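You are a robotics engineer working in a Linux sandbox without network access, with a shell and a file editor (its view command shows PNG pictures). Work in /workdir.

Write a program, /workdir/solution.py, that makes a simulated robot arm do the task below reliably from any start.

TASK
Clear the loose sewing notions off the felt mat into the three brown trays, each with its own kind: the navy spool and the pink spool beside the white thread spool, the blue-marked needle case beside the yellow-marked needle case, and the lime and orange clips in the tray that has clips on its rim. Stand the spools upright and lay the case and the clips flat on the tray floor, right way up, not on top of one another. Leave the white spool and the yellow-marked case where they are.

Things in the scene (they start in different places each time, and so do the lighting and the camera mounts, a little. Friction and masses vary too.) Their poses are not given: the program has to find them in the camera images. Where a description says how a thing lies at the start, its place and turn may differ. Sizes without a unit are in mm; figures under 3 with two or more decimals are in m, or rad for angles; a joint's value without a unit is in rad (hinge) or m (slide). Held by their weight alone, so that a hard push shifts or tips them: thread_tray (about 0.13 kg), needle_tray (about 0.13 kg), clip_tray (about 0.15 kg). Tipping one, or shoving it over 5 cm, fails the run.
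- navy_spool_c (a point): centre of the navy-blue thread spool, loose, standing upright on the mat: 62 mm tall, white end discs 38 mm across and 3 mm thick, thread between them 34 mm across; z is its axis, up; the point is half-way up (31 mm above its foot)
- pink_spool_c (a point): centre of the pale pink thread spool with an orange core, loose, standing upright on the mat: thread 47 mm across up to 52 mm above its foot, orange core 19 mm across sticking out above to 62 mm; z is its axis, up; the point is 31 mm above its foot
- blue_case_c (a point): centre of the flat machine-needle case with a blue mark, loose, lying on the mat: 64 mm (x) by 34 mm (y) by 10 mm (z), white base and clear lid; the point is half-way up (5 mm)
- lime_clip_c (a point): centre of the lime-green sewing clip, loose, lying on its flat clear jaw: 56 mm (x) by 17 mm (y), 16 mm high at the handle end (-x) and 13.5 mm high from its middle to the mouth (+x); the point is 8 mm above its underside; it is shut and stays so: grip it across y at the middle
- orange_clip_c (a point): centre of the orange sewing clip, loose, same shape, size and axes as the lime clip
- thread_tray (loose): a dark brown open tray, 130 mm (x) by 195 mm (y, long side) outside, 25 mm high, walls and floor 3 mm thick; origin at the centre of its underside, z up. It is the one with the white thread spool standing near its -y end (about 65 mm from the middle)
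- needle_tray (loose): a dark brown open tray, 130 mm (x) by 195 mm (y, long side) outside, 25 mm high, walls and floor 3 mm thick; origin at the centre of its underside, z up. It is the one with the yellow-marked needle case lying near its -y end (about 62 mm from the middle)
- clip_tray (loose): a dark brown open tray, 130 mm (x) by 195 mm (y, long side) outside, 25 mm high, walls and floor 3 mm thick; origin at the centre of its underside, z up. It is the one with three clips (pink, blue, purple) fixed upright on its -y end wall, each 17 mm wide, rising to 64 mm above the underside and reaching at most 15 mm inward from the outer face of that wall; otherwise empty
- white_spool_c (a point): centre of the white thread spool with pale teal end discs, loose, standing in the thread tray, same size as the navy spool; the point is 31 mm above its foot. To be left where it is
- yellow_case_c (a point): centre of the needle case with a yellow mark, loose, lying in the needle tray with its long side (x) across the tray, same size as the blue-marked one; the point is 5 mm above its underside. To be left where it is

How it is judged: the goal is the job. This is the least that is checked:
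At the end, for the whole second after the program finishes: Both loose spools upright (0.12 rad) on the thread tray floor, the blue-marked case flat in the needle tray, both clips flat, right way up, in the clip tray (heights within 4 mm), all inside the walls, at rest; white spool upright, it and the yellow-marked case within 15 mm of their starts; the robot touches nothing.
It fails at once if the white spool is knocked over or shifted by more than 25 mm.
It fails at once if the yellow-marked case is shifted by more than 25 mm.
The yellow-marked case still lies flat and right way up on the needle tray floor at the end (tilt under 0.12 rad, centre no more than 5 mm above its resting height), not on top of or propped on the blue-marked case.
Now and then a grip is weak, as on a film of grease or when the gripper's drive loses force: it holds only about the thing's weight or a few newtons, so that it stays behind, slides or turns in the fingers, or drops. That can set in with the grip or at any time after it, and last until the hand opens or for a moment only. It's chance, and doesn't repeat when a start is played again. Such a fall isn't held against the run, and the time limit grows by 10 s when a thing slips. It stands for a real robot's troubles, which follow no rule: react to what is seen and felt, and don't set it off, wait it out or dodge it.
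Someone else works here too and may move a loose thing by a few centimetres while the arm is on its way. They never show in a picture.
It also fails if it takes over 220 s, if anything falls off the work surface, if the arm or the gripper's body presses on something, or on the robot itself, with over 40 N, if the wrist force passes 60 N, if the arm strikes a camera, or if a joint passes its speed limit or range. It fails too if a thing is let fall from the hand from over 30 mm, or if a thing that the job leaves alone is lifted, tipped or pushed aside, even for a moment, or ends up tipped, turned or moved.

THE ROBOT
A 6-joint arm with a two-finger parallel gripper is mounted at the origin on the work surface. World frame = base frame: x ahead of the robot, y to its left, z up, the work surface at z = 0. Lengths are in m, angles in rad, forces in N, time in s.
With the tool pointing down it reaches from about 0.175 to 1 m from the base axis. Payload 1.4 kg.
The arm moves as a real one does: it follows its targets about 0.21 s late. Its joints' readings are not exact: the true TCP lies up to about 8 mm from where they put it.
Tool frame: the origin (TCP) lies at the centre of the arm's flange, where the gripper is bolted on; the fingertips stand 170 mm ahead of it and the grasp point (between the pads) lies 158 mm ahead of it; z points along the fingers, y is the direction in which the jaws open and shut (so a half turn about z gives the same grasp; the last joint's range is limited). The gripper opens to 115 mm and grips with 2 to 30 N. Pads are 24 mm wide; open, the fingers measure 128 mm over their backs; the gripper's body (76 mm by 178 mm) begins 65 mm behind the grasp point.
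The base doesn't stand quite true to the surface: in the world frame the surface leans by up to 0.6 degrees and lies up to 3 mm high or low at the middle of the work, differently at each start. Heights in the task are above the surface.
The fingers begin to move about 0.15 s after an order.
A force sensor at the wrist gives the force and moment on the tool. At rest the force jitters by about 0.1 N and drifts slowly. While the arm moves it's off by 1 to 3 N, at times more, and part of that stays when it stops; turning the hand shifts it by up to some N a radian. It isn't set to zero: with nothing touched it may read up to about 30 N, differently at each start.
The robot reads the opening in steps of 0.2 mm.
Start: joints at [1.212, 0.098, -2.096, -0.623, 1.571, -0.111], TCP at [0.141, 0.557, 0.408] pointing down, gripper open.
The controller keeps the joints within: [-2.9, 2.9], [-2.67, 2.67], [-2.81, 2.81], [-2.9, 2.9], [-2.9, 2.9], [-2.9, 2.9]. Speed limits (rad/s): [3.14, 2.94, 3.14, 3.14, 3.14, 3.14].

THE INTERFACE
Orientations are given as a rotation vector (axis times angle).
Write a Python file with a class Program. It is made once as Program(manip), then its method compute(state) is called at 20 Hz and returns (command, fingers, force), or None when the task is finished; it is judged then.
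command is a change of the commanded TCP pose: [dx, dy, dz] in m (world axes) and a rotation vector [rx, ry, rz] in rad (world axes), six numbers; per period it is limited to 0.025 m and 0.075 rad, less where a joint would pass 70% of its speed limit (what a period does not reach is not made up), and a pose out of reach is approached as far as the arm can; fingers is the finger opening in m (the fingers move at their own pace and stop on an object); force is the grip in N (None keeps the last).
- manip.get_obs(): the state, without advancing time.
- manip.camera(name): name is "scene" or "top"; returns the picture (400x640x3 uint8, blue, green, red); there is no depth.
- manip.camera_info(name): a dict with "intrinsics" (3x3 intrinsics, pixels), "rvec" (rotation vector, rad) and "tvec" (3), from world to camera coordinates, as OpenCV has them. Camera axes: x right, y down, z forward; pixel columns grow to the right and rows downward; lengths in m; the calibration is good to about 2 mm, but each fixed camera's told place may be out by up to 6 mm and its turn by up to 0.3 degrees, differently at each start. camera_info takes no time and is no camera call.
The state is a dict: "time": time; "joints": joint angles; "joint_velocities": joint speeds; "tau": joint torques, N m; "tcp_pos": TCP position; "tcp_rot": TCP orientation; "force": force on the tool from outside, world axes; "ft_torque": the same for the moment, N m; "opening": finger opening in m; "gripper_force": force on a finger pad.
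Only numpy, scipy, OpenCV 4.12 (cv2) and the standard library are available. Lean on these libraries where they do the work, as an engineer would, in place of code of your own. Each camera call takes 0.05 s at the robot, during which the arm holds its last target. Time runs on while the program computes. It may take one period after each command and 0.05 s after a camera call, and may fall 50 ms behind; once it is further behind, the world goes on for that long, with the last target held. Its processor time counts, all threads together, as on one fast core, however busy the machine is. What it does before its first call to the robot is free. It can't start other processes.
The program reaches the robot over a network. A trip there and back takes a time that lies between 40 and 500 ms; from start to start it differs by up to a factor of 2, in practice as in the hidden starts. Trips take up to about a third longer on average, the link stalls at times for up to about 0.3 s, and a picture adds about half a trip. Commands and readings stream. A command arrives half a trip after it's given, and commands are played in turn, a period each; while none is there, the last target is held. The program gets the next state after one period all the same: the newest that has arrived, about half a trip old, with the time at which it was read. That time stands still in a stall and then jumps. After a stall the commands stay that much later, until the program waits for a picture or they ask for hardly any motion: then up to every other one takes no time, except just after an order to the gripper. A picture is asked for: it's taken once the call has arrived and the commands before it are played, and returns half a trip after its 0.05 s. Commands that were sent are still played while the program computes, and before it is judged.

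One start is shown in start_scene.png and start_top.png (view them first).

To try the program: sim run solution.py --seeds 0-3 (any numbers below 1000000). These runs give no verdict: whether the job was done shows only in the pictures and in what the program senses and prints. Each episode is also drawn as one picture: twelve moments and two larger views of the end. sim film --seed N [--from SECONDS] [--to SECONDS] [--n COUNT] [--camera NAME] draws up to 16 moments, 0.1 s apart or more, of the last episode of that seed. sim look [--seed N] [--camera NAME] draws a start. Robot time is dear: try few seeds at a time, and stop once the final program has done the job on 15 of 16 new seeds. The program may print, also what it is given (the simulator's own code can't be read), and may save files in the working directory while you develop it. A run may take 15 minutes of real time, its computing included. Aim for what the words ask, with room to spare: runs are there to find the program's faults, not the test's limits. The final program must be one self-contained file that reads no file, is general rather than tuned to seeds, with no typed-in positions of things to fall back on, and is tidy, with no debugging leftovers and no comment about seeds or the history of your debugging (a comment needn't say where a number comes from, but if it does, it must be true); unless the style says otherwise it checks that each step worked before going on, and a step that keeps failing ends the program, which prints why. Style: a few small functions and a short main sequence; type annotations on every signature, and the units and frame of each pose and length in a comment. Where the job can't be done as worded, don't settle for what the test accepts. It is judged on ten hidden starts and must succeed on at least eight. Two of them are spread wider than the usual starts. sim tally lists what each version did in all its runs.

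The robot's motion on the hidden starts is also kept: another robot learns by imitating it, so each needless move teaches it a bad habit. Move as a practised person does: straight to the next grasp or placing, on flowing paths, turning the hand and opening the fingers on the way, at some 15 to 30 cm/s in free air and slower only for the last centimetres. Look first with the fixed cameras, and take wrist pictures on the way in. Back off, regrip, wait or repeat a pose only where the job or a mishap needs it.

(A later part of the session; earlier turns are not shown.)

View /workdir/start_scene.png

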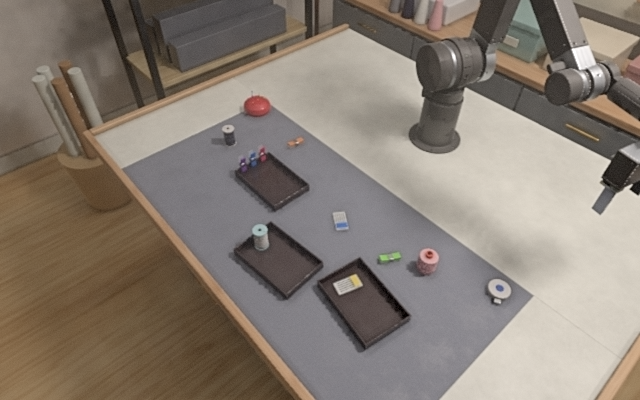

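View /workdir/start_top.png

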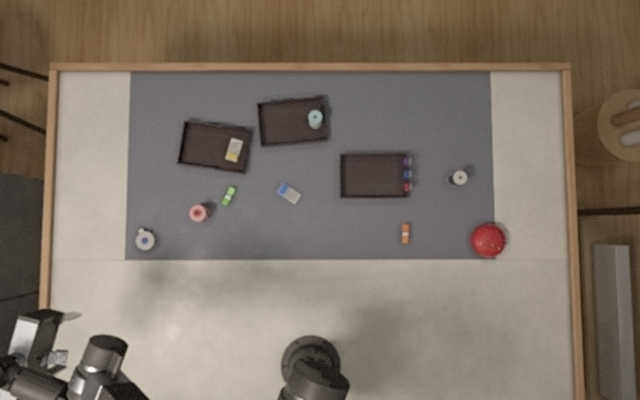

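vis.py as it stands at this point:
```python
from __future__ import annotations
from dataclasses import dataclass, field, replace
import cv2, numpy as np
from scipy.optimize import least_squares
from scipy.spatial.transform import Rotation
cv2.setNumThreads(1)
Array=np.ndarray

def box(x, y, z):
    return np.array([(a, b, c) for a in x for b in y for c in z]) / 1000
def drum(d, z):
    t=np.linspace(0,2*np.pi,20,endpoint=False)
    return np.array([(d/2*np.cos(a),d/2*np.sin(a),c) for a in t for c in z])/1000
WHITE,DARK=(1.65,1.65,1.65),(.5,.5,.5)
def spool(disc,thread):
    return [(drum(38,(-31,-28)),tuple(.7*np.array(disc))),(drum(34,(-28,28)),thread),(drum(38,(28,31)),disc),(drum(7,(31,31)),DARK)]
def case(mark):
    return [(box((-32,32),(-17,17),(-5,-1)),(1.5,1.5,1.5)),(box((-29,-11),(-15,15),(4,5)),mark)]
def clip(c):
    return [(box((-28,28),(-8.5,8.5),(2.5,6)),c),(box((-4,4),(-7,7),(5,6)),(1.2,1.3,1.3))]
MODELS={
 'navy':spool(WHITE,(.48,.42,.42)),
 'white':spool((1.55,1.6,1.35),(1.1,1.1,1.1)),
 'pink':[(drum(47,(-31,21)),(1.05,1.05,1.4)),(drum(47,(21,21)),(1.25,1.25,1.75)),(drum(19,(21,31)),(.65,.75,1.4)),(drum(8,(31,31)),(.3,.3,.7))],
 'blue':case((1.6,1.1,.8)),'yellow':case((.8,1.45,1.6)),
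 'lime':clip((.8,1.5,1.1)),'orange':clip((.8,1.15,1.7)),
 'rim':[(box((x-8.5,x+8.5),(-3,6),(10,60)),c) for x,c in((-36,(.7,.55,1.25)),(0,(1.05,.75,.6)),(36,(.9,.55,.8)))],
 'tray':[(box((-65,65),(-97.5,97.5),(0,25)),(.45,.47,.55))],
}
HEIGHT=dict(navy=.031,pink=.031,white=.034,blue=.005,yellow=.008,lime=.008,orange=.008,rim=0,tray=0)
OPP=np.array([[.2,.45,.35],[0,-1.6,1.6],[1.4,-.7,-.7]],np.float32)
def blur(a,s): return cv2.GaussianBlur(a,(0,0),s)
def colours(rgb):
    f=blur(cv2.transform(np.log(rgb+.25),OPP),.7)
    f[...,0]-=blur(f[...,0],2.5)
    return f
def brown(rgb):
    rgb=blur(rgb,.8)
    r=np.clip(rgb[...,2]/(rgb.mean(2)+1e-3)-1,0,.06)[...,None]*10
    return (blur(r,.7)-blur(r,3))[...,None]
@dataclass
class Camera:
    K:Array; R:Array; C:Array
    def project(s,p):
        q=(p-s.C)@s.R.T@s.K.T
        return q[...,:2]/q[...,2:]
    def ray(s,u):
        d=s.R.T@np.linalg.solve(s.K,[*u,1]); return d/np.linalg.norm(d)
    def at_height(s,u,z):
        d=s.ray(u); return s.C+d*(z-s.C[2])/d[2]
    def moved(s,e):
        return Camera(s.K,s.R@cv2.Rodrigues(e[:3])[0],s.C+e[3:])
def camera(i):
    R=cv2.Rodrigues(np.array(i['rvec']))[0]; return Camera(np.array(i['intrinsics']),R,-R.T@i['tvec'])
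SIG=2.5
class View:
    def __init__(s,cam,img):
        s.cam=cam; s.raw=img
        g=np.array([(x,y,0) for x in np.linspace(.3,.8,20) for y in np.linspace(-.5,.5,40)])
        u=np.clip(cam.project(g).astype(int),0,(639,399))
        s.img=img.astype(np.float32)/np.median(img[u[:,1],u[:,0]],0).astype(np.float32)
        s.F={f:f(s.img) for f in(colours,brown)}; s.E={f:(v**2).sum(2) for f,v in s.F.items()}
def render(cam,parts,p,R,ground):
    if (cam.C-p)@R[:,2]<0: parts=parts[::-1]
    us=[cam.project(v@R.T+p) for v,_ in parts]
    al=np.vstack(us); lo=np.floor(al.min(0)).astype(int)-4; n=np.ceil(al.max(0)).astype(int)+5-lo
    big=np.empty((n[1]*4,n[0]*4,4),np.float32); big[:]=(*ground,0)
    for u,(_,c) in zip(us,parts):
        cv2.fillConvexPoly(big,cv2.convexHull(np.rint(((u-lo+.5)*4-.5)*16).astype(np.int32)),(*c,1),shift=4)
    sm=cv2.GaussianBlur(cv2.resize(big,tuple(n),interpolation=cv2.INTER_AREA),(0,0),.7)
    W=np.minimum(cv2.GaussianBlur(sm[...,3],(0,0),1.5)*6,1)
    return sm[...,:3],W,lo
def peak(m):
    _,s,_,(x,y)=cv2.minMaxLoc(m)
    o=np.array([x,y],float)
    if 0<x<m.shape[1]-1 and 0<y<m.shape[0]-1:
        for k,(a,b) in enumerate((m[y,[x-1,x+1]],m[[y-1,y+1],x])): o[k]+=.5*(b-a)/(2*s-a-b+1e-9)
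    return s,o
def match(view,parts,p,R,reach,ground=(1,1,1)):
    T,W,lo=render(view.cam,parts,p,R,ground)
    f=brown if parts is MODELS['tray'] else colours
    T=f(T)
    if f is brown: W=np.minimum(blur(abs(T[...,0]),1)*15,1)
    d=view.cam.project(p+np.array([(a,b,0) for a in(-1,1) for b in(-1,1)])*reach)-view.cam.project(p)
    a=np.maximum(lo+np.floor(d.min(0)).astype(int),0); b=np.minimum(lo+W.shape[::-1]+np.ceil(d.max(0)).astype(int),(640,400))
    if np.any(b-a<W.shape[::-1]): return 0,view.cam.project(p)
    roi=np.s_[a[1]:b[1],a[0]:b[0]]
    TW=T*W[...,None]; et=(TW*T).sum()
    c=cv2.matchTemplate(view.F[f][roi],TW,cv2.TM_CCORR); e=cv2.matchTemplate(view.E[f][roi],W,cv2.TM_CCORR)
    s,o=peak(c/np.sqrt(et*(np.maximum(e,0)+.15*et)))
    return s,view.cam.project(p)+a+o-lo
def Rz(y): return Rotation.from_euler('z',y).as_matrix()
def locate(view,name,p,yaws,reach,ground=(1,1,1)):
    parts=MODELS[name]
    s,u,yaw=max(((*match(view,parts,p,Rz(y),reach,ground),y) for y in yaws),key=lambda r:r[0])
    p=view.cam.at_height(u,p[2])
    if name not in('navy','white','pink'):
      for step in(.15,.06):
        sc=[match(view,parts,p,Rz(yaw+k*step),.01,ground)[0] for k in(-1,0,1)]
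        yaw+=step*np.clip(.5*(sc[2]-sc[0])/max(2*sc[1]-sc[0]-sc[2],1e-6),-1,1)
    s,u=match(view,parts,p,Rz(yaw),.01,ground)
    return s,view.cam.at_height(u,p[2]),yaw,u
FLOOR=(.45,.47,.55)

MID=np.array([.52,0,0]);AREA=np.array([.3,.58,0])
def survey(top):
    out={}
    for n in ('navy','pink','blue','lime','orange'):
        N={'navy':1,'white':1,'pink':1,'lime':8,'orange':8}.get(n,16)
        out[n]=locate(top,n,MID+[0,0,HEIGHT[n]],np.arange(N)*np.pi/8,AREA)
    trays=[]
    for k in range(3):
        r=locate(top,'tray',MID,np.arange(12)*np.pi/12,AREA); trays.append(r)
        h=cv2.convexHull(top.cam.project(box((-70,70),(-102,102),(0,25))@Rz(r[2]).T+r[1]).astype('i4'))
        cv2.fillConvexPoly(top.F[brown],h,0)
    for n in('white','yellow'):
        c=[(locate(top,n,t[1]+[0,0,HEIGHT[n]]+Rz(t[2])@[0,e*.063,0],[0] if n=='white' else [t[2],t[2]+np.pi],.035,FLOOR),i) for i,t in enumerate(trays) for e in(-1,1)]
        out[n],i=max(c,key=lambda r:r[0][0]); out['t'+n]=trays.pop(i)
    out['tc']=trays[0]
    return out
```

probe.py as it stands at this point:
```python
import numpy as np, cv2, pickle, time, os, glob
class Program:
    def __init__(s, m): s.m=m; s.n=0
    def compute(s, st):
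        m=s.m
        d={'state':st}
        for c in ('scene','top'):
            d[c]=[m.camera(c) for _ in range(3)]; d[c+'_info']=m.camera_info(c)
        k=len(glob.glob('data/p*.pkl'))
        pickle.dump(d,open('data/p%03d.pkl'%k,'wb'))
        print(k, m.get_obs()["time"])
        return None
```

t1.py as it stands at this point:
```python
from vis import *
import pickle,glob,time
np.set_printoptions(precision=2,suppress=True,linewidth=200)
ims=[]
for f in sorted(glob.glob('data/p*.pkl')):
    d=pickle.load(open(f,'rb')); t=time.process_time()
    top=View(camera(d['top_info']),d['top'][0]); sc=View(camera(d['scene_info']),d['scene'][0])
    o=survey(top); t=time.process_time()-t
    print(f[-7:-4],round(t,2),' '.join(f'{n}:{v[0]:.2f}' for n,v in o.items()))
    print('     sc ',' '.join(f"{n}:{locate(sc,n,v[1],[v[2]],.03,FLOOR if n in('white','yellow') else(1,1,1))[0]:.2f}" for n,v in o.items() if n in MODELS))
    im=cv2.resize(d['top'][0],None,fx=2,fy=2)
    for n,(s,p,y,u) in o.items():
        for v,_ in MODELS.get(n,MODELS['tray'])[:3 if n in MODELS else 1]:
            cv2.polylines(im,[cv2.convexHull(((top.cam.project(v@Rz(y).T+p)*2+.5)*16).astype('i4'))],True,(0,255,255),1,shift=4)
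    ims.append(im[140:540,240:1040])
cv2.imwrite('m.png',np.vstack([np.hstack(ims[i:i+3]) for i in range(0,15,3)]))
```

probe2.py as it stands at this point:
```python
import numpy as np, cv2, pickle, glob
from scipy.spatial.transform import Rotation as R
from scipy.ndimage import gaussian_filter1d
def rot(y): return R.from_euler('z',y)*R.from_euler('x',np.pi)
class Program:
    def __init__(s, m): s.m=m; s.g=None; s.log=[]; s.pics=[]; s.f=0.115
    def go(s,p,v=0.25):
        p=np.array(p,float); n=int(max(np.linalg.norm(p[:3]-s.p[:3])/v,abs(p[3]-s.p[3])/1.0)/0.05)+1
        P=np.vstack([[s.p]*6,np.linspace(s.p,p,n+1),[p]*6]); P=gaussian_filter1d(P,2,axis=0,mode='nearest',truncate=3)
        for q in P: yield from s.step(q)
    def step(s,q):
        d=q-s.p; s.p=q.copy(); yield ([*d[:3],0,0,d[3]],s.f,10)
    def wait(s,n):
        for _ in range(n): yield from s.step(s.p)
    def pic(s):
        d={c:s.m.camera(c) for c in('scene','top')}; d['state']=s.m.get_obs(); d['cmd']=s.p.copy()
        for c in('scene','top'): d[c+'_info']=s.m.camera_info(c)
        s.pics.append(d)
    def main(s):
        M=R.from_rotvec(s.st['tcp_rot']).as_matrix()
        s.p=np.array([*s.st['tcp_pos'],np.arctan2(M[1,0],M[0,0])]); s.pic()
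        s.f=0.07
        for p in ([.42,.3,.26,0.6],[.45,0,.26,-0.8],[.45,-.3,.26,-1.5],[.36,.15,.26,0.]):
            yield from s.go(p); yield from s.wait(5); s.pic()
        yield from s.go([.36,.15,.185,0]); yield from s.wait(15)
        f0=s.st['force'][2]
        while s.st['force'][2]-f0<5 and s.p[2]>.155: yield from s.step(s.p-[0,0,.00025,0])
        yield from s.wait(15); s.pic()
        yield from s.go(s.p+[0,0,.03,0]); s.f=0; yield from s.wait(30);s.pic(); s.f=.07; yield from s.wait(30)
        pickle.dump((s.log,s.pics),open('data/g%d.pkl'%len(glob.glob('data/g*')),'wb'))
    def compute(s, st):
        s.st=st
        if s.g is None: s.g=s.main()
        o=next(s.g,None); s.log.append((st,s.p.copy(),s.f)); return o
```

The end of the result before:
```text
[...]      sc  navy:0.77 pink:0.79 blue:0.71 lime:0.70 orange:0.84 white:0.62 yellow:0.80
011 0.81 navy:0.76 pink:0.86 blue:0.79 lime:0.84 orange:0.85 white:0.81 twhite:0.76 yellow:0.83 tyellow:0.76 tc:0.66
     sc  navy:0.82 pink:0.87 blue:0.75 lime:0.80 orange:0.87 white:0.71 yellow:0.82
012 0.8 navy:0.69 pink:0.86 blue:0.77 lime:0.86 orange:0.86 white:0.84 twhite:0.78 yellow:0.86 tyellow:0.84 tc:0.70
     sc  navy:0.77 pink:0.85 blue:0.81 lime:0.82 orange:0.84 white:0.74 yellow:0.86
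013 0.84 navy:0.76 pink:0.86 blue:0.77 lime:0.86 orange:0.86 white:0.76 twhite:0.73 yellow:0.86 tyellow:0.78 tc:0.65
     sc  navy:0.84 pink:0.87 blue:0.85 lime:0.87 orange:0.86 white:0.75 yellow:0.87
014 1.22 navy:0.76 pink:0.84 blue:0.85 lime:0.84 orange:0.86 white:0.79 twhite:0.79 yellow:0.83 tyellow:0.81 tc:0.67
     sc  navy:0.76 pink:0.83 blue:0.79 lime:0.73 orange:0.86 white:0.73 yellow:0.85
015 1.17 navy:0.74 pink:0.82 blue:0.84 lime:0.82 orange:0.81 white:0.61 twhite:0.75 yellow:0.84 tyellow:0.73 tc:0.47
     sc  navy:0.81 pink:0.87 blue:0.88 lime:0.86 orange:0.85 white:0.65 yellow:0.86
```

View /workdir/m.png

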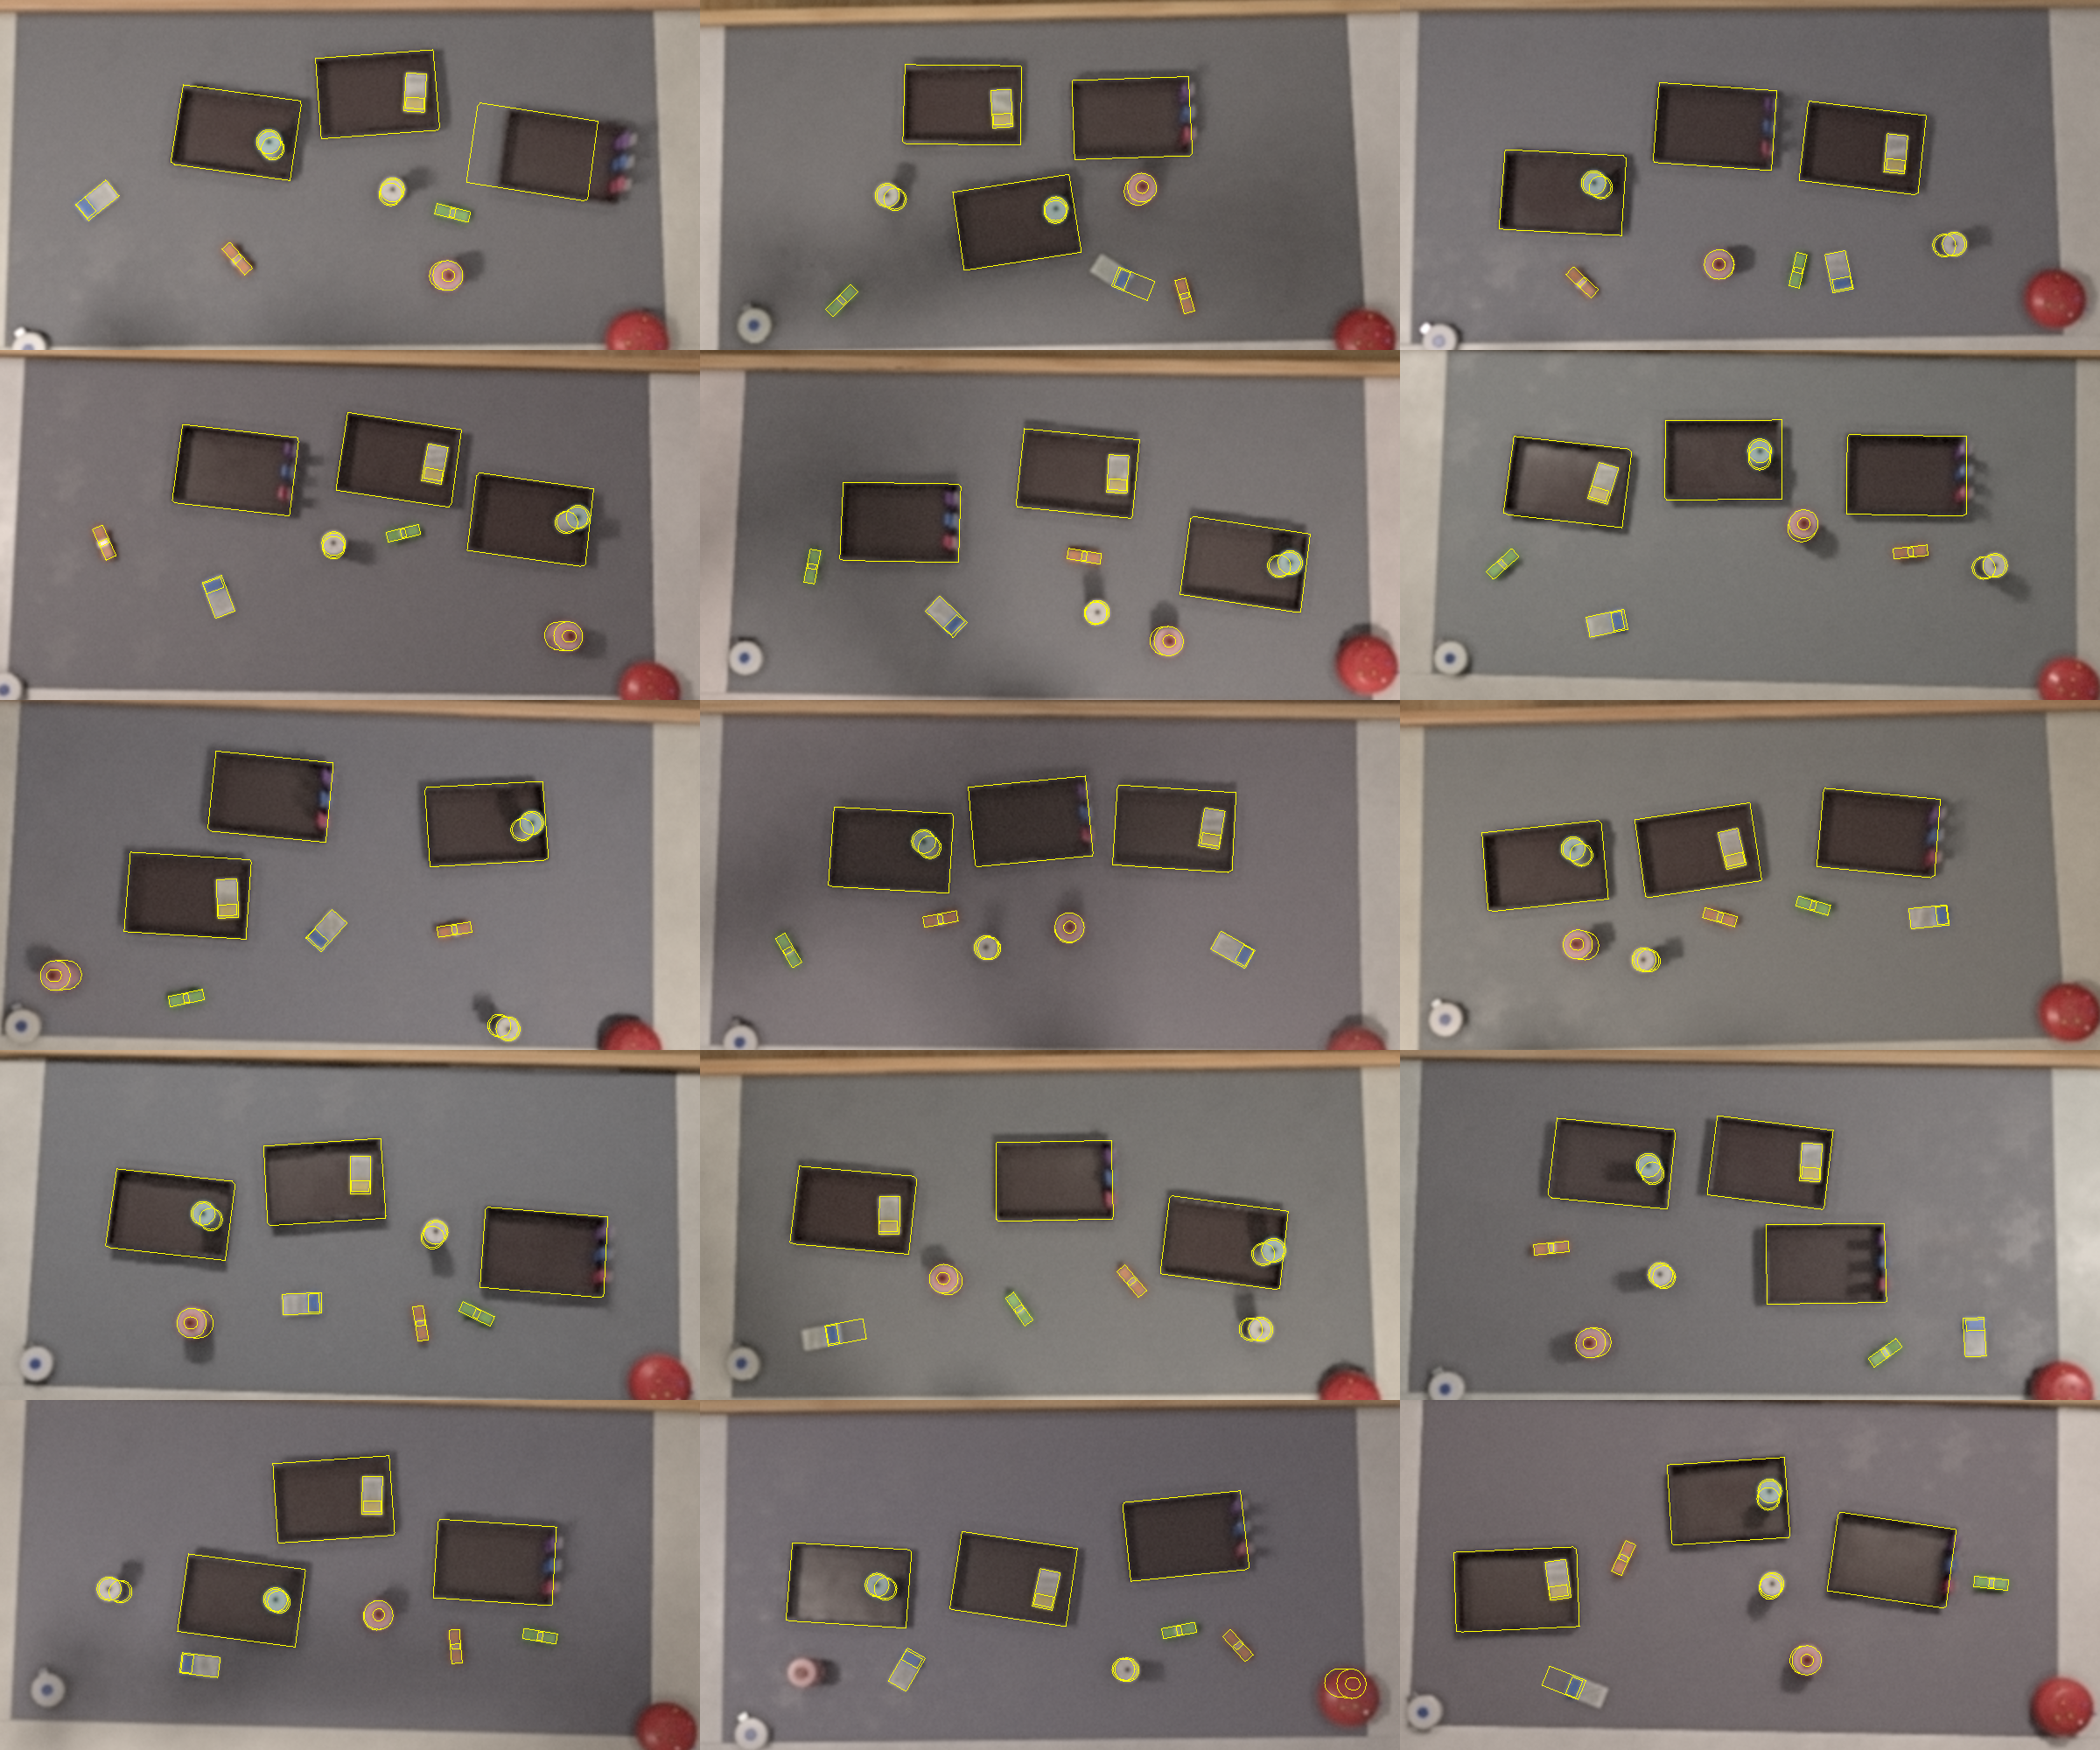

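```bash
cd /workdir; python3 - <<'E'
s=open('vis.py').read()
s=s.replace("c/np.sqrt(et*(np.maximum(e,0)+.15*et))","2*c/(e+et)").replace("[[.2,.45,.35]","[[.4,.9,.7]").replace("blur(f[...,0],2.5)","blur(f[...,0],3)")
s=s.replace("blur(r,.7)-blur(r,3)","blur(r,1)-blur(r,4)").replace("np.arange(12)*np.pi/12","np.arange(18)*np.pi/18")
s=s.replace("astype(int)-4; n=np.ceil(al.max(0)).astype(int)+5-lo","astype(int)-7; n=np.ceil(al.max(0)).astype(int)+8-lo")
open('vis.py','w').write(s)
E
cat > t3.py <<'E'
from vis import *
import vis,pickle,glob,time,copy
np.set_printoptions(precision=2,suppress=True,linewidth=200)
D=[]
for f in sorted(glob.glob('data/p*.pkl')):
    d=pickle.load(open(f,'rb'))
    top=View(camera(d['top_info']),d['top'][0]); sc=View(camera(d['scene_info']),d['scene'][0])
    o=survey(top)
    os={n:locate(sc,n,v[1],[v[2]],.03,FLOOR if n in('white','yellow') else(1,1,1)) for n,v in o.items() if n in MODELS}
    D.append((top,sc,o,os))
    mg={}
    for n in ('navy','pink','blue','lime','orange'):
        t=copy.deepcopy(top); u=tuple(o[n][3].astype(int).tolist()); cv2.circle(t.F[colours],u,14,(0,0,0),-1)
        mg[n]=locate(t,n,MID+[0,0,HEIGHT[n]],np.arange(16 if n in('blue','lime','orange') else 1)*np.pi/8,AREA)[0]
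    print(f[-7:-4],' '.join(f'{n}:{v[0]:.2f}/{mg.get(n,0):.2f}/{os.get(n,[0])[0]:.2f}' for n,v in o.items()))
# colours by least squares
for n in D[0][3]:
  for k in (0,1):
    A=[];B=[]
    for r in D:
        v=r[k]; s,p,y,u=r[2+k][n]; P=MODELS[n]; cols=[]
        for j in range(len(P)):
            T,W,lo=render(v.cam,[(a,(i==j,)*3) for i,(a,_) in enumerate(P)],p,Rz(y),(0,0,0)); cols.append(T[...,0])
        I=v.img[lo[1]:lo[1]+W.shape[0],lo[0]:lo[0]+W.shape[1]]; m=sum(cols)>.1
        A.append(np.stack([c[m] for c in cols]+[1-sum(cols)[m]],1));B.append(I[m])
    print(n,k,np.linalg.lstsq(np.vstack(A),np.vstack(B))[0].round(2).tolist())
E
python3 t3.py
```

```text
000 navy:0.81/0.49/0.91 pink:0.92/0.65/0.90 blue:0.93/0.44/0.91 lime:0.88/0.34/0.81 orange:0.86/0.65/0.88 white:0.94/0.00/0.80 twhite:0.93/0.00/0.00 yellow:0.94/0.00/0.94 tyellow:0.94/0.00/0.00 tc:0.78/0.00/0.00
001 navy:0.85/0.60/0.85 pink:0.93/0.65/0.90 blue:0.93/0.44/0.86 lime:0.89/0.36/0.78 orange:0.92/0.60/0.91 white:0.93/0.00/0.77 twhite:0.92/0.00/0.00 yellow:0.94/0.00/0.87 tyellow:0.89/0.00/0.00 tc:0.79/0.00/0.00
002 navy:0.85/0.46/0.91 pink:0.93/0.64/0.92 blue:0.94/0.34/0.89 lime:0.87/0.32/0.84 orange:0.86/0.65/0.86 white:0.91/0.00/0.85 twhite:0.92/0.00/0.00 yellow:0.95/0.00/0.92 tyellow:0.94/0.00/0.00 tc:0.81/0.00/0.00
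003 navy:0.85/0.59/0.88 pink:0.93/0.63/0.92 blue:0.91/0.41/0.90 lime:0.88/0.36/0.88 orange:0.76/0.66/0.89 white:0.92/0.00/0.76 twhite:0.88/0.00/0.00 yellow:0.94/0.00/0.91 tyellow:0.93/0.00/0.00 tc:0.80/0.00/0.00
004 navy:0.90/0.40/0.91 pink:0.90/0.62/0.82 blue:0.92/0.42/0.77 lime:0.90/0.34/0.71 orange:0.88/0.62/0.83 white:0.86/0.00/0.73 twhite:0.85/0.00/0.00 yellow:0.93/0.00/0.90 tyellow:0.90/0.00/0.00 tc:0.85/0.00/0.00
005 navy:0.82/0.49/0.93 pink:0.92/0.69/0.96 blue:0.89/0.32/0.93 lime:0.83/0.34/0.92 orange:0.91/0.64/0.89 white:0.93/0.00/0.82 twhite:0.90/0.00/0.00 yellow:0.94/0.00/0.95 tyellow:0.93/0.00/0.00 tc:0.77/0.00/0.00
006 navy:0.86/0.31/0.76 pink:0.94/0.66/0.89 blue:0.90/0.42/0.54 lime:0.86/0.38/0.64 orange:0.87/0.78/0.68 white:0.86/0.00/0.69 twhite:0.88/0.00/0.00 yellow:0.92/0.00/0.80 tyellow:0.97/0.00/0.00 tc:0.83/0.00/0.00
007 navy:0.91/0.34/0.93 pink:0.91/0.70/0.85 blue:0.92/0.51/0.86 lime:0.87/0.42/0.73 orange:0.91/0.66/0.79 white:0.95/0.00/0.81 twhite:0.82/0.00/0.00 yellow:0.94/0.00/0.89 tyellow:0.81/0.00/0.00 tc:0.76/0.00/0.00
008 navy:0.87/0.44/0.89 pink:0.89/0.65/0.89 blue:0.93/0.42/0.87 lime:0.88/0.32/0.83 orange:0.91/0.64/0.88 white:0.92/0.00/0.88 twhite:0.90/0.00/0.00 yellow:0.96/0.00/0.93 tyellow:0.92/0.00/0.00 tc:0.79/0.00/0.00
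009 navy:0.81/0.48/0.90 pink:0.92/0.71/0.94 blue:0.92/0.38/0.94 lime:0.87/0.39/0.86 orange:0.94/0.67/0.90 white:0.91/0.00/0.81 twhite:0.93/0.00/0.00 yellow:0.92/0.00/0.95 tyellow:0.94/0.00/0.00 tc:0.78/0.00/0.00
010 navy:0.82/0.36/0.83 pink:0.95/0.63/0.77 blue:0.92/0.39/0.72 lime:0.87/0.32/0.67 orange:0.92/0.63/0.88 white:0.85/0.00/0.63 twhite:0.86/0.00/0.00 yellow:0.94/0.00/0.88 tyellow:0.94/0.00/0.00 tc:0.77/0.00/0.00
011 navy:0.84/0.39/0.88 pink:0.93/0.62/0.90 blue:0.80/0.41/0.81 lime:0.86/0.32/0.80 orange:0.90/0.62/0.90 white:0.86/0.00/0.75 twhite:0.90/0.00/0.00 yellow:0.88/0.00/0.86 tyellow:0.88/0.00/0.00 tc:0.78/0.00/0.00
012 navy:0.84/0.63/0.89 pink:0.92/0.66/0.89 blue:0.84/0.45/0.87 lime:0.91/0.38/0.82 orange:0.92/0.66/0.89 white:0.96/0.00/0.83 twhite:0.91/0.00/0.00 yellow:0.94/0.00/0.93 tyellow:0.94/0.00/0.00 tc:0.80/0.00/0.00
013 navy:0.90/0.52/0.92 pink:0.75/0.70/0.91 blue:0.81/0.35/0.91 lime:0.90/0.42/0.88 orange:0.92/0.63/0.92 white:0.80/0.00/0.77 twhite:0.84/0.00/0.00 yellow:0.96/0.00/0.94 tyellow:0.91/0.00/0.00 tc:0.76/0.00/0.00
014 navy:0.84/0.49/0.90 pink:0.90/0.63/0.87 blue:0.93/0.43/0.89 lime:0.81/0.44/0.73 orange:0.91/0.60/0.88 white:0.86/0.00/0.79 twhite:0.88/0.00/0.00 yellow:0.91/0.00/0.93 tyellow:0.92/0.00/0.00 tc:0.77/0.00/0.00
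015 navy:0.90/0.62/0.86 pink:0.87/0.71/0.88 blue:0.93/0.47/0.90 lime:0.85/0.42/0.86 orange:0.84/0.65/0.86 white:0.61/0.00/0.66 twhite:0.81/0.00/0.00 yellow:0.93/0.00/0.89 tyellow:0.87/0.00/0.00 tc:0.73/0.00/0.00
navy 0 [[1.0299999713897705, 1.0399999618530273, 1.0399999618530273], [0.5699999928474426, 0.6000000238418579, 0.6200000047683716], [1.6100000143051147, 1.690000057220459, 1.690000057220459], [0.5799999833106995, 0.6700000166893005, 0.7200000286102295], [0.949999988079071, 0.9700000286102295, 0.9800000190734863]]
navy 1 [[1.2200000286102295, 1.25, 1.2400000095367432], [0.4399999976158142, 0.41999998688697815, 0.4300000071525574], [1.6399999856948853, 1.7100000381469727, 1.7100000381469727], [0.2199999988079071, 0.28999999165534973, 0.3400000035762787], [0.9300000071525574, 0.9399999976158142, 0.9399999976158142]]
pink 0 [[0.8299999833106995, 0.8399999737739563, 1.0499999523162842], [1.2699999809265137, 1.2999999523162842, 1.590000033378601], [0.75, 0.8199999928474426, 1.2799999713897705], [0.3400000035762787, 0.4000000059604645, 0.8199999928474426], [0.7799999713897705, 0.7799999713897705, 0.8500000238418579]]
pink 1 [[0.800000011920929, 0.8100000023841858, 1.0099999904632568], [1.2799999713897705, 1.309999942779541, 1.590000033378601], [0.6600000262260437, 0.7200000286102295, 1.1699999570846558], [0.3499999940395355, 0.4099999964237213, 0.8100000023841858], [0.8299999833106995, 0.8299999833106995, 0.8600000143051147]]
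blue 0 [[1.399999976158142, 1.4500000476837158, 1.4299999475479126], [1.3600000143051147, 1.0299999713897705, 0.8399999737739563], [0.9599999785423279, 0.9300000071525574, 0.9200000166893005]]
blue 1 [[1.3799999952316284, 1.4199999570846558, 1.399999976158142], [1.340000033378601, 1.0299999713897705, 0.8500000238418579], [0.8600000143051147, 0.8500000238418579, 0.8500000238418579]]
lime 0 [[0.9300000071525574, 1.409999966621399, 1.1100000143051147], [1.2599999904632568, 1.3799999952316284, 1.2999999523162842], [0.7200000286102295, 0.8299999833106995, 0.7599999904632568]]
lime 1 [[0.9700000286102295, 1.399999976158142, 1.1399999856948853], [1.409999966621399, 1.5199999809265137, 1.4500000476837158], [0.7200000286102295, 0.800000011920929, 0.75]]
orange 0 [[0.9100000262260437, 1.149999976158142, 1.5199999809265137], [1.3799999952316284, 1.4500000476837158, 1.5399999618530273], [0.75, 0.800000011920929, 0.8999999761581421]]
orange 1 [[0.8799999952316284, 1.1200000047683716, 1.4700000286102295], [1.059999942779541, 1.1399999856948853, 1.2599999904632568], [0.7300000190734863, 0.7599999904632568, 0.8299999833106995]]
white 0 [[0.8199999928474426, 0.8500000238418579, 0.8299999833106995], [0.9399999976158142, 0.9800000190734863, 0.949999988079071], [1.5700000524520874, 1.6100000143051147, 1.409999966621399], [0.6100000143051147, 0.6600000262260437, 0.47999998927116394], [0.6000000238418579, 0.6299999952316284, 0.6200000047683716]]
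white 1 [[0.7900000214576721, 0.8199999928474426, 0.7900000214576721], [0.8999999761581421, 0.9399999976158142, 0.9599999785423279], [1.5299999713897705, 1.559999942779541, 1.3799999952316284], [0.28999999165534973, 0.3199999928474426, 0.17000000178813934], [0.5400000214576721, 0.550000011920929, 0.5600000023841858]]
yellow 0 [[1.399999976158142, 1.4800000190734863, 1.4800000190734863], [0.9900000095367432, 1.4800000190734863, 1.590000033378601], [0.5799999833106995, 0.6700000166893005, 0.7300000190734863]]
yellow 1 [[1.350000023841858, 1.4299999475479126, 1.4299999475479126], [1.0, 1.4900000095367432, 1.590000033378601], [0.44999998807907104, 0.49000000953674316, 0.5400000214576721]]
```

```bash
cd /workdir; python3 - <<'E'
s=open('vis.py').read()
s=s.replace("(0,0),1.5)*6,1)","(0,0),2.2)*10,1)")
s=s.replace("    return sm[...,:3],W,lo","    g=sm[...,:3].mean(2,keepdims=True)\n    return g+blur(sm[...,:3]-g,.9),W,lo")
s=s.replace("(1.05,1.05,1.4)),(drum(47,(21,21)),(1.25,1.25,1.75))","(.85,.85,1.15)),(drum(47,(21,21)),(1.28,1.3,1.65))").replace("(.65,.75,1.4)","(.68,.75,1.3)")
s=s.replace("(1.5,1.5,1.5))","(1.42,1.45,1.45))").replace("(1.6,1.1,.8)","(1.45,1.,.72)").replace("(.8,1.45,1.6)","(.85,1.48,1.62)")
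s=s.replace("(.8,1.5,1.1)","(.82,1.45,1.08)").replace("(.8,1.15,1.7)","(.78,1.12,1.62)").replace("(1.2,1.3,1.3)","(1.3,1.35,1.35)").replace("(1.1,1.1,1.1)",'(.95,.95,.95)').replace("(.48,.42,.42)","(.48,.44,.44)")
open('vis.py','w').write(s)
s=open('t3.py').read()
s=s[:s.index('# colours')].replace("np.pi/8,AREA)[0]","np.pi/8,AREA); fp[n]=mg[n][1][:2]; mg[n]=mg[n][0]").replace("mg={}","mg={};fp={}").replace("for n,v in o.items()))","for n,v in o.items() if n in MODELS),fp['pink'],fp['orange'],o['pink'][1][:2],o['orange'][1][:2])")
s+='''
def bundle(top,sc,U,H):
    n=len(H); p0=np.array([top.at_height(u[0],h)[:2] for u,h in zip(U,H)])
    S=np.r_[[.003]*3,[.0035]*3,[.003]*3,[.0035]*3,.003,.006,.006]
    def res(x):
        e=x[:15]*S; xy=p0+x[15:].reshape(n,2)/1000; P=np.c_[xy,H+e[12]+(xy-MID[:2])@e[13:]]
        return np.r_[x[:15],(top.moved(e[:6]).project(P)-U[:,0]).ravel()/.2,(sc.moved(e[6:12]).project(P)-U[:,1]).ravel()/.2]
    r=least_squares(res,np.zeros(15+2*n),loss='soft_l1',f_scale=2); e=r.x[:15]*S
    return top.moved(e[:6]),sc.moved(e[6:12]),e[12:],r.x
def tri(cams,us):
    A=[np.eye(3)-np.outer(d,d) for d in (c.ray(u) for c,u in zip(cams,us))]
    p=np.linalg.solve(sum(A),sum(a@c.C for a,c in zip(A,cams))); return p,np.linalg.norm(A[0]@(p-cams[0].C))*2
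Z=[];M=[]
for top,sc,o,os in D:
    N=list(os); U=np.array([(o[n][3],os[n][3]) for n in N]); H=np.array([HEIGHT[n] for n in N])
    a,b,pl,x=bundle(top.cam,sc.cam,U,H)
    t=[tri((a,b),u) for u in U]
    Z.append([1000*(p[2]-h-pl[0]-(p[:2]-MID[:2])@pl[1:]) for (p,_),h in zip(t,H)]);M.append([1000*m for _,m in t])
    print(np.array(Z[-1]),np.array(M[-1]),x[:15])
print(N,np.mean(Z,0),np.std(Z,0),np.mean(M,0))
'''
open('t3.py','w').write(s)
E
python3 t3.py
```

```text
000 navy:0.79/0.48/0.90 pink:0.95/0.62/0.91 blue:0.93/0.39/0.90 lime:0.88/0.30/0.79 orange:0.83/0.62/0.87 white:0.93/0.00/0.75 yellow:0.95/0.00/0.93 [ 0.56 -0.44] [ 0.56 -0.45] [ 0.42 -0.17] [0.45 0.16]
001 navy:0.86/0.53/0.85 pink:0.93/0.63/0.92 blue:0.93/0.44/0.80 lime:0.91/0.31/0.78 orange:0.93/0.59/0.92 white:0.91/0.00/0.70 yellow:0.95/0.00/0.83 [ 0.63 -0.22] [ 0.64 -0.22] [ 0.55 -0.16] [ 0.37 -0.23]
002 navy:0.86/0.45/0.90 pink:0.95/0.64/0.93 blue:0.95/0.31/0.92 lime:0.85/0.29/0.85 orange:0.86/0.65/0.85 white:0.92/0.00/0.81 yellow:0.95/0.00/0.90 [ 0.61 -0.03] [ 0.63 -0.03] [0.42 0.03] [0.4  0.26]
003 navy:0.83/0.56/0.87 pink:0.94/0.61/0.90 blue:0.91/0.42/0.90 lime:0.86/0.32/0.88 orange:0.74/0.65/0.88 white:0.89/0.00/0.67 yellow:0.94/0.00/0.89 [0.63 0.1 ] [0.65 0.1 ] [ 0.4  -0.37] [0.55 0.39]
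004 navy:0.87/0.39/0.91 pink:0.94/0.59/0.89 blue:0.93/0.37/0.78 lime:0.90/0.29/0.72 orange:0.87/0.58/0.83 white:0.84/0.00/0.70 yellow:0.91/0.00/0.88 [ 0.54 -0.04] [0.56 0.19] [ 0.4  -0.19] [ 0.54 -0.06]
005 navy:0.81/0.47/0.92 pink:0.94/0.66/0.96 blue:0.90/0.34/0.94 lime:0.81/0.31/0.93 orange:0.91/0.63/0.89 white:0.93/0.00/0.75 yellow:0.96/0.00/0.96 [ 0.61 -0.32] [ 0.61 -0.33] [ 0.56 -0.08] [ 0.52 -0.26]
006 navy:0.84/0.29/0.74 pink:0.95/0.57/0.93 blue:0.93/0.36/0.54 lime:0.84/0.37/0.64 orange:0.87/0.65/0.69 white:0.81/0.00/0.66 yellow:0.91/0.00/0.79 [ 0.5 -0.2] [0.4  0.44] [0.4  0.43] [ 0.49 -0.21]
007 navy:0.91/0.33/0.94 pink:0.95/0.55/0.91 blue:0.94/0.46/0.88 lime:0.88/0.39/0.77 orange:0.94/0.60/0.81 white:0.94/0.00/0.79 yellow:0.95/0.00/0.86 [0.52 0.15] [ 0.66 -0.06] [ 0.5  -0.05] [0.51 0.16]
008 navy:0.86/0.40/0.88 pink:0.94/0.62/0.93 blue:0.94/0.36/0.89 lime:0.87/0.29/0.82 orange:0.92/0.62/0.87 white:0.93/0.00/0.86 yellow:0.97/0.00/0.94 [ 0.61 -0.3 ] [ 0.61 -0.3 ] [0.48 0.27] [0.52 0.04]
009 navy:0.81/0.46/0.87 pink:0.95/0.68/0.94 blue:0.93/0.39/0.95 lime:0.86/0.35/0.86 orange:0.95/0.66/0.93 white:0.92/0.00/0.76 yellow:0.93/0.00/0.96 [ 0.49 -0.39] [0.64 0.  ] [0.41 0.25] [ 0.42 -0.11]
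010 navy:0.84/0.34/0.81 pink:0.96/0.57/0.82 blue:0.94/0.39/0.72 lime:0.89/0.27/0.70 orange:0.94/0.61/0.91 white:0.81/0.00/0.53 yellow:0.94/0.00/0.88 [ 0.49 -0.13] [0.61 0.35] [0.49 0.17] [ 0.48 -0.14]
011 navy:0.82/0.38/0.88 pink:0.95/0.60/0.92 blue:0.80/0.42/0.85 lime:0.89/0.26/0.83 orange:0.91/0.58/0.91 white:0.82/0.00/0.70 yellow:0.84/0.00/0.82 [0.54 0.31] [0.38 0.24] [0.38 0.24] [0.54 0.31]
012 navy:0.85/0.61/0.89 pink:0.94/0.58/0.92 blue:0.85/0.40/0.87 lime:0.91/0.39/0.83 orange:0.93/0.64/0.91 white:0.96/0.00/0.82 yellow:0.95/0.00/0.93 [ 0.53 -0.34] [ 0.55 -0.34] [ 0.49 -0.07] [ 0.44 -0.2 ]
013 navy:0.89/0.52/0.91 pink:0.83/0.57/0.93 blue:0.84/0.34/0.92 lime:0.91/0.38/0.88 orange:0.95/0.63/0.94 white:0.83/0.00/0.69 yellow:0.97/0.00/0.94 [ 0.62 -0.3 ] [ 0.62 -0.31] [0.43 0.39] [ 0.46 -0.32]
014 navy:0.83/0.44/0.90 pink:0.93/0.54/0.91 blue:0.94/0.44/0.90 lime:0.77/0.39/0.70 orange:0.93/0.56/0.89 white:0.83/0.00/0.74 yellow:0.90/0.00/0.93 [ 0.53 -0.33] [0.51 0.31] [ 0.42 -0.11] [0.58 0.2 ]
015 navy:0.89/0.56/0.82 pink:0.92/0.54/0.92 blue:0.94/0.49/0.89 lime:0.88/0.38/0.86 orange:0.87/0.60/0.86 white:0.61/0.00/0.56 yellow:0.92/0.00/0.88 [ 0.61 -0.06] [ 0.62 -0.05] [0.49 0.05] [ 0.43 -0.07]
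[-0.06 -0.61  1.07  0.4  -0.35 -1.26  0.88] [0.78 0.   0.04 0.03 0.75 0.07 0.08] [ 0.51 -1.31 -0.61 -0.97 -0.13 -0.06 -0.08  0.78  0.18  0.98  0.14 -0.44  0.42  0.86  1.59]
[-0.86 -2.51  3.22  0.25 -0.06 -0.7   1.43] [0.2  0.69 0.48 0.15 0.93 0.08 0.13] [ 0.89  0.43  0.35  0.73 -0.64  0.18 -0.38 -0.17  0.37 -0.73  0.64  0.22 -0.34 -0.33  0.34]
[-0.6  -1.31  1.77 -1.43  0.57  0.3   0.52] [1.27 0.29 0.06 1.52 0.22 0.01 0.17] [ 0.43 -0.   -1.05  0.11 -0.    0.86 -0.49  0.2   1.14 -0.11  0.01 -0.88  0.02  0.6   0.77]
[-0.84 -1.15  1.32  0.04 -0.48  0.    1.12] [0.28 0.21 0.06 1.23 0.35 0.65 0.79] [-0.46 -1.12 -0.35 -0.71 -0.25 -1.13  1.94 -0.11  0.13  0.71  0.25  0.84  0.18  1.04  1.11]
[ 0.48 -1.1   2.58 -0.98 -1.15  0.06  0.76] [0.5  0.3  0.2  0.46 0.   0.28 0.16] [-0.32 -0.17 -0.66 -0.22 -0.37  0.85 -0.43  0.9   0.77  0.22  0.37 -1.89  0.53  0.07 -0.12]
[ 1.41 -1.54  1.03 -2.08 -1.89  0.31  2.58] [0.05 0.03 0.27 0.17 0.53 0.24 0.17] [-0.17 -0.29 -0.29  0.03  0.25 -0.08  0.4  -0.34  0.17 -0.03 -0.25  0.3  -0.19  1.09  0.25]
[ 0.93 -2.11  2.47 -0.2  -1.86 -1.3   2.61] [0.08 1.13 0.41 1.42 0.26 0.38 0.26] [-0.47  0.02  0.02  0.44 -0.3   0.14  0.18  0.03  0.38 -0.44  0.31  0.19 -0.28 -0.05 -1.  ]
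[ 0.65 -1.78  0.67  1.01 -1.11 -0.25  0.67] [0.12 0.5  0.42 0.46 0.23 0.11 0.01] [ 0.05  0.3  -0.09  0.33 -0.01  0.33 -0.06 -0.05  0.27 -0.33  0.01 -0.09 -0.2  -0.23  0.08]
[ 0.94 -0.23  0.83 -2.28 -1.02 -0.2   1.75] [0.15 0.05 0.68 0.72 0.59 0.4  0.12] [-0.37 -0.63  0.02 -0.61  0.22 -0.27  0.32  0.2  -0.47  0.61 -0.22  0.05  0.19  0.42 -0.05]
[-1.92 -1.31  2.56 -1.12  0.45 -0.16  2.01] [1.23 0.32 0.41 0.5  0.94 0.25 0.38] [-0.23 -1.16  0.2  -0.58  0.16  0.27  0.27  0.34 -0.62  0.58 -0.16 -0.32  0.05  2.11  0.52]
[ 1.56 -5.27  1.36 -1.25 -0.53  0.31  1.55] [0.24 0.99 1.14 0.3  0.32 0.71 0.45] [ 0.27  0.1   0.23  0.48 -0.09  0.28 -0.19 -0.09  0.09 -0.48  0.09  0.04 -0.27  0.23  0.09]
[ 0.17 -0.9   0.12 -0.44  0.46 -0.47  1.09] [0.23 0.48 0.78 0.15 0.55 0.21 0.37] [ 0.29 -0.19 -0.04  0.03  0.04  0.2  -1.06 -0.55  0.04 -0.03 -0.04 -0.07 -0.1   2.49 -1.51]
[-0.54 -2.23  2.25 -0.31  0.28 -0.73  1.44] [0.14 0.54 0.44 0.11 0.61 0.02 0.7 ] [-0.28 -0.16  0.14 -0.05  0.11  0.46  0.67  0.12 -0.22  0.05 -0.11 -0.24 -0.18  0.35  1.19]
[ 0.38 -1.9   3.38 -1.06 -1.14 -0.35  1.87] [0.53 0.26 0.46 0.11 0.46 0.23 0.49] [ 0.   -1.03  0.43 -0.69 -0.64 -0.65  0.35  0.5  -0.44  0.69  0.64  0.14  0.42  0.35  0.25]
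[-0.6  -4.01  0.33  5.49 -1.55 -0.06  2.16] [0.06 1.01 0.17 2.35 0.28 1.19 0.54] [ 1.01  0.   -0.94 -0.03  0.79  0.2  -1.08 -0.62  0.43  0.03 -0.79  0.44 -0.56  0.85 -0.22]
[ 1.89 -2.86  1.73 -0.6  -1.59 -0.28  1.3 ] [0.34 0.01 0.44 0.21 0.44 0.26 0.57] [ 0.73 -0.62  0.04 -0.15 -0.03 -0.94  0.51 -0.29 -0.1   0.15  0.03  1.31 -0.21  0.51  1.55]
['navy', 'pink', 'blue', 'lime', 'orange', 'white', 'yellow'] [ 0.19 -1.93  1.67 -0.29 -0.69 -0.3   1.48] [1.01 1.24 0.96 1.72 0.82 0.48 0.62] [0.39 0.43 0.4  0.62 0.47 0.32 0.34]
```

```bash
cd /workdir; sed -i 's/(-17,17),(-5,-1))/(-17,17),(-5,2))/; s/(-15,15),(4,5))/(-15,15),(5,5))/' vis.py
python3 - <<'E'
s=open('probe2.py').read()
a=s.index("        s.f=0.07"); b=s.index("        pickle.dump")
s=s[:a]+'''        d=s.pics[0]; o=survey(View(camera(d['top_info']),d['top'])); touch=[]
        for n in sorted(('blue','lime','orange','navy','pink'),key=lambda n:-o[n][1][1]):
            _,p,y,_=o[n]; az=np.arctan2(p[1],p[0]); y=az+(y-az+np.pi/2)%np.pi-np.pi/2
            if n in('navy','pink'): y=.6
            s.f=.065
            yield from s.go([p[0]-.015,p[1]-.015,.275,y]); yield from s.wait(6); s.pic(); s.pics[-1]['name']=n
            if n in('navy','pink'): continue
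            yield from s.go([p[0],p[1],.19,y]); yield from s.wait(10)
            f0=s.st['force'][2]
            while s.st['force'][2]-f0<2 and s.p[2]>.155: yield from s.step(s.p-[0,0,.00022,0])
            s.pics[-1]['touch']=s.st['tcp_pos']; print(n,s.st['tcp_pos'])
            yield from s.step(s.p+[0,0,.008,0]); yield from s.go([p[0],p[1],.275,y])
'''+s[b:]
s=s.replace("'data/g%d.pkl'%len(glob.glob('data/g*'))","'data/h%d.pkl'%int(abs(s.pics[0]['state']['force'][0])*1000)")
open('probe3.py','w').write(open('vis.py').read()+s)
E
sim run probe3.py --seeds 0-4
```

```text
seed 0: ran (36.34 s, 0.56 s of it while the program computed)
  peaks (forces smoothed over 0.04 s; joint_speed as a share of its limit): {'wrist_N': 25.35, 'joint_speed': 0.39}
  printed:
    blue [0.54653393 0.39788303 0.18173551]
    orange [0.44709121 0.16369594 0.17825928]
    lime [ 0.51943543 -0.18919326  0.17714231]
seed 1: ran (41.65 s, 1.03 s of it while the program computed)
  peaks (forces smoothed over 0.04 s; joint_speed as a share of its limit): {'wrist_N': 35.15, 'joint_speed': 0.38}
  printed:
    lime [0.37606756 0.33887396 0.17559759]
    blue [ 0.41325282 -0.10960265  0.17486895]
    orange [ 0.3724197  -0.22827239  0.17556765]
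seed 2: ran (39.93 s, 0.65 s of it while the program computed)
  peaks (forces smoothed over 0.04 s; joint_speed as a share of its limit): {'wrist_N': 40.06, 'joint_speed': 0.41}; upsets: ['navy_spool was moved 19 mm at 15.4 s']
  printed:
    orange [0.54945296 0.39086    0.17859032]
    blue [0.46203286 0.19890639 0.17547128]
    lime [ 0.57311085 -0.10959104  0.1746119 ]
seed 3: ran (46.28 s, 0.79 s of it while the program computed)
  peaks (forces smoothed over 0.04 s; joint_speed as a share of its limit): {'wrist_N': 25.71, 'joint_speed': 0.35}; upsets: ['navy_spool was moved 25 mm at 29.9 s']
  printed:
    lime [0.48833269 0.41994325 0.17551933]
    blue [0.39339981 0.24310154 0.17240322]
    orange [ 0.52412033 -0.26194272  0.17322096]
seed 4: ran (37.63 s, 0.72 s of it while the program computed)
  peaks (forces smoothed over 0.04 s; joint_speed as a share of its limit): {'wrist_N': 29.29, 'joint_speed': 0.41}
  printed:
    lime [0.51369378 0.40274273 0.17827505]
    blue [0.43346693 0.17623831 0.17774458]
    orange [ 0.5360776  -0.05482447  0.17805567]
seed 0 drawn, picture: /workdir/pics/film_22_0.png
seed 1 drawn, picture: /workdir/pics/film_22_1.png
seed 2 drawn, picture: /workdir/pics/film_22_2.png
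seed 3 drawn, picture: /workdir/pics/film_22_3.png
seed 4 drawn, picture: /workdir/pics/film_22_4.png
5 run
```

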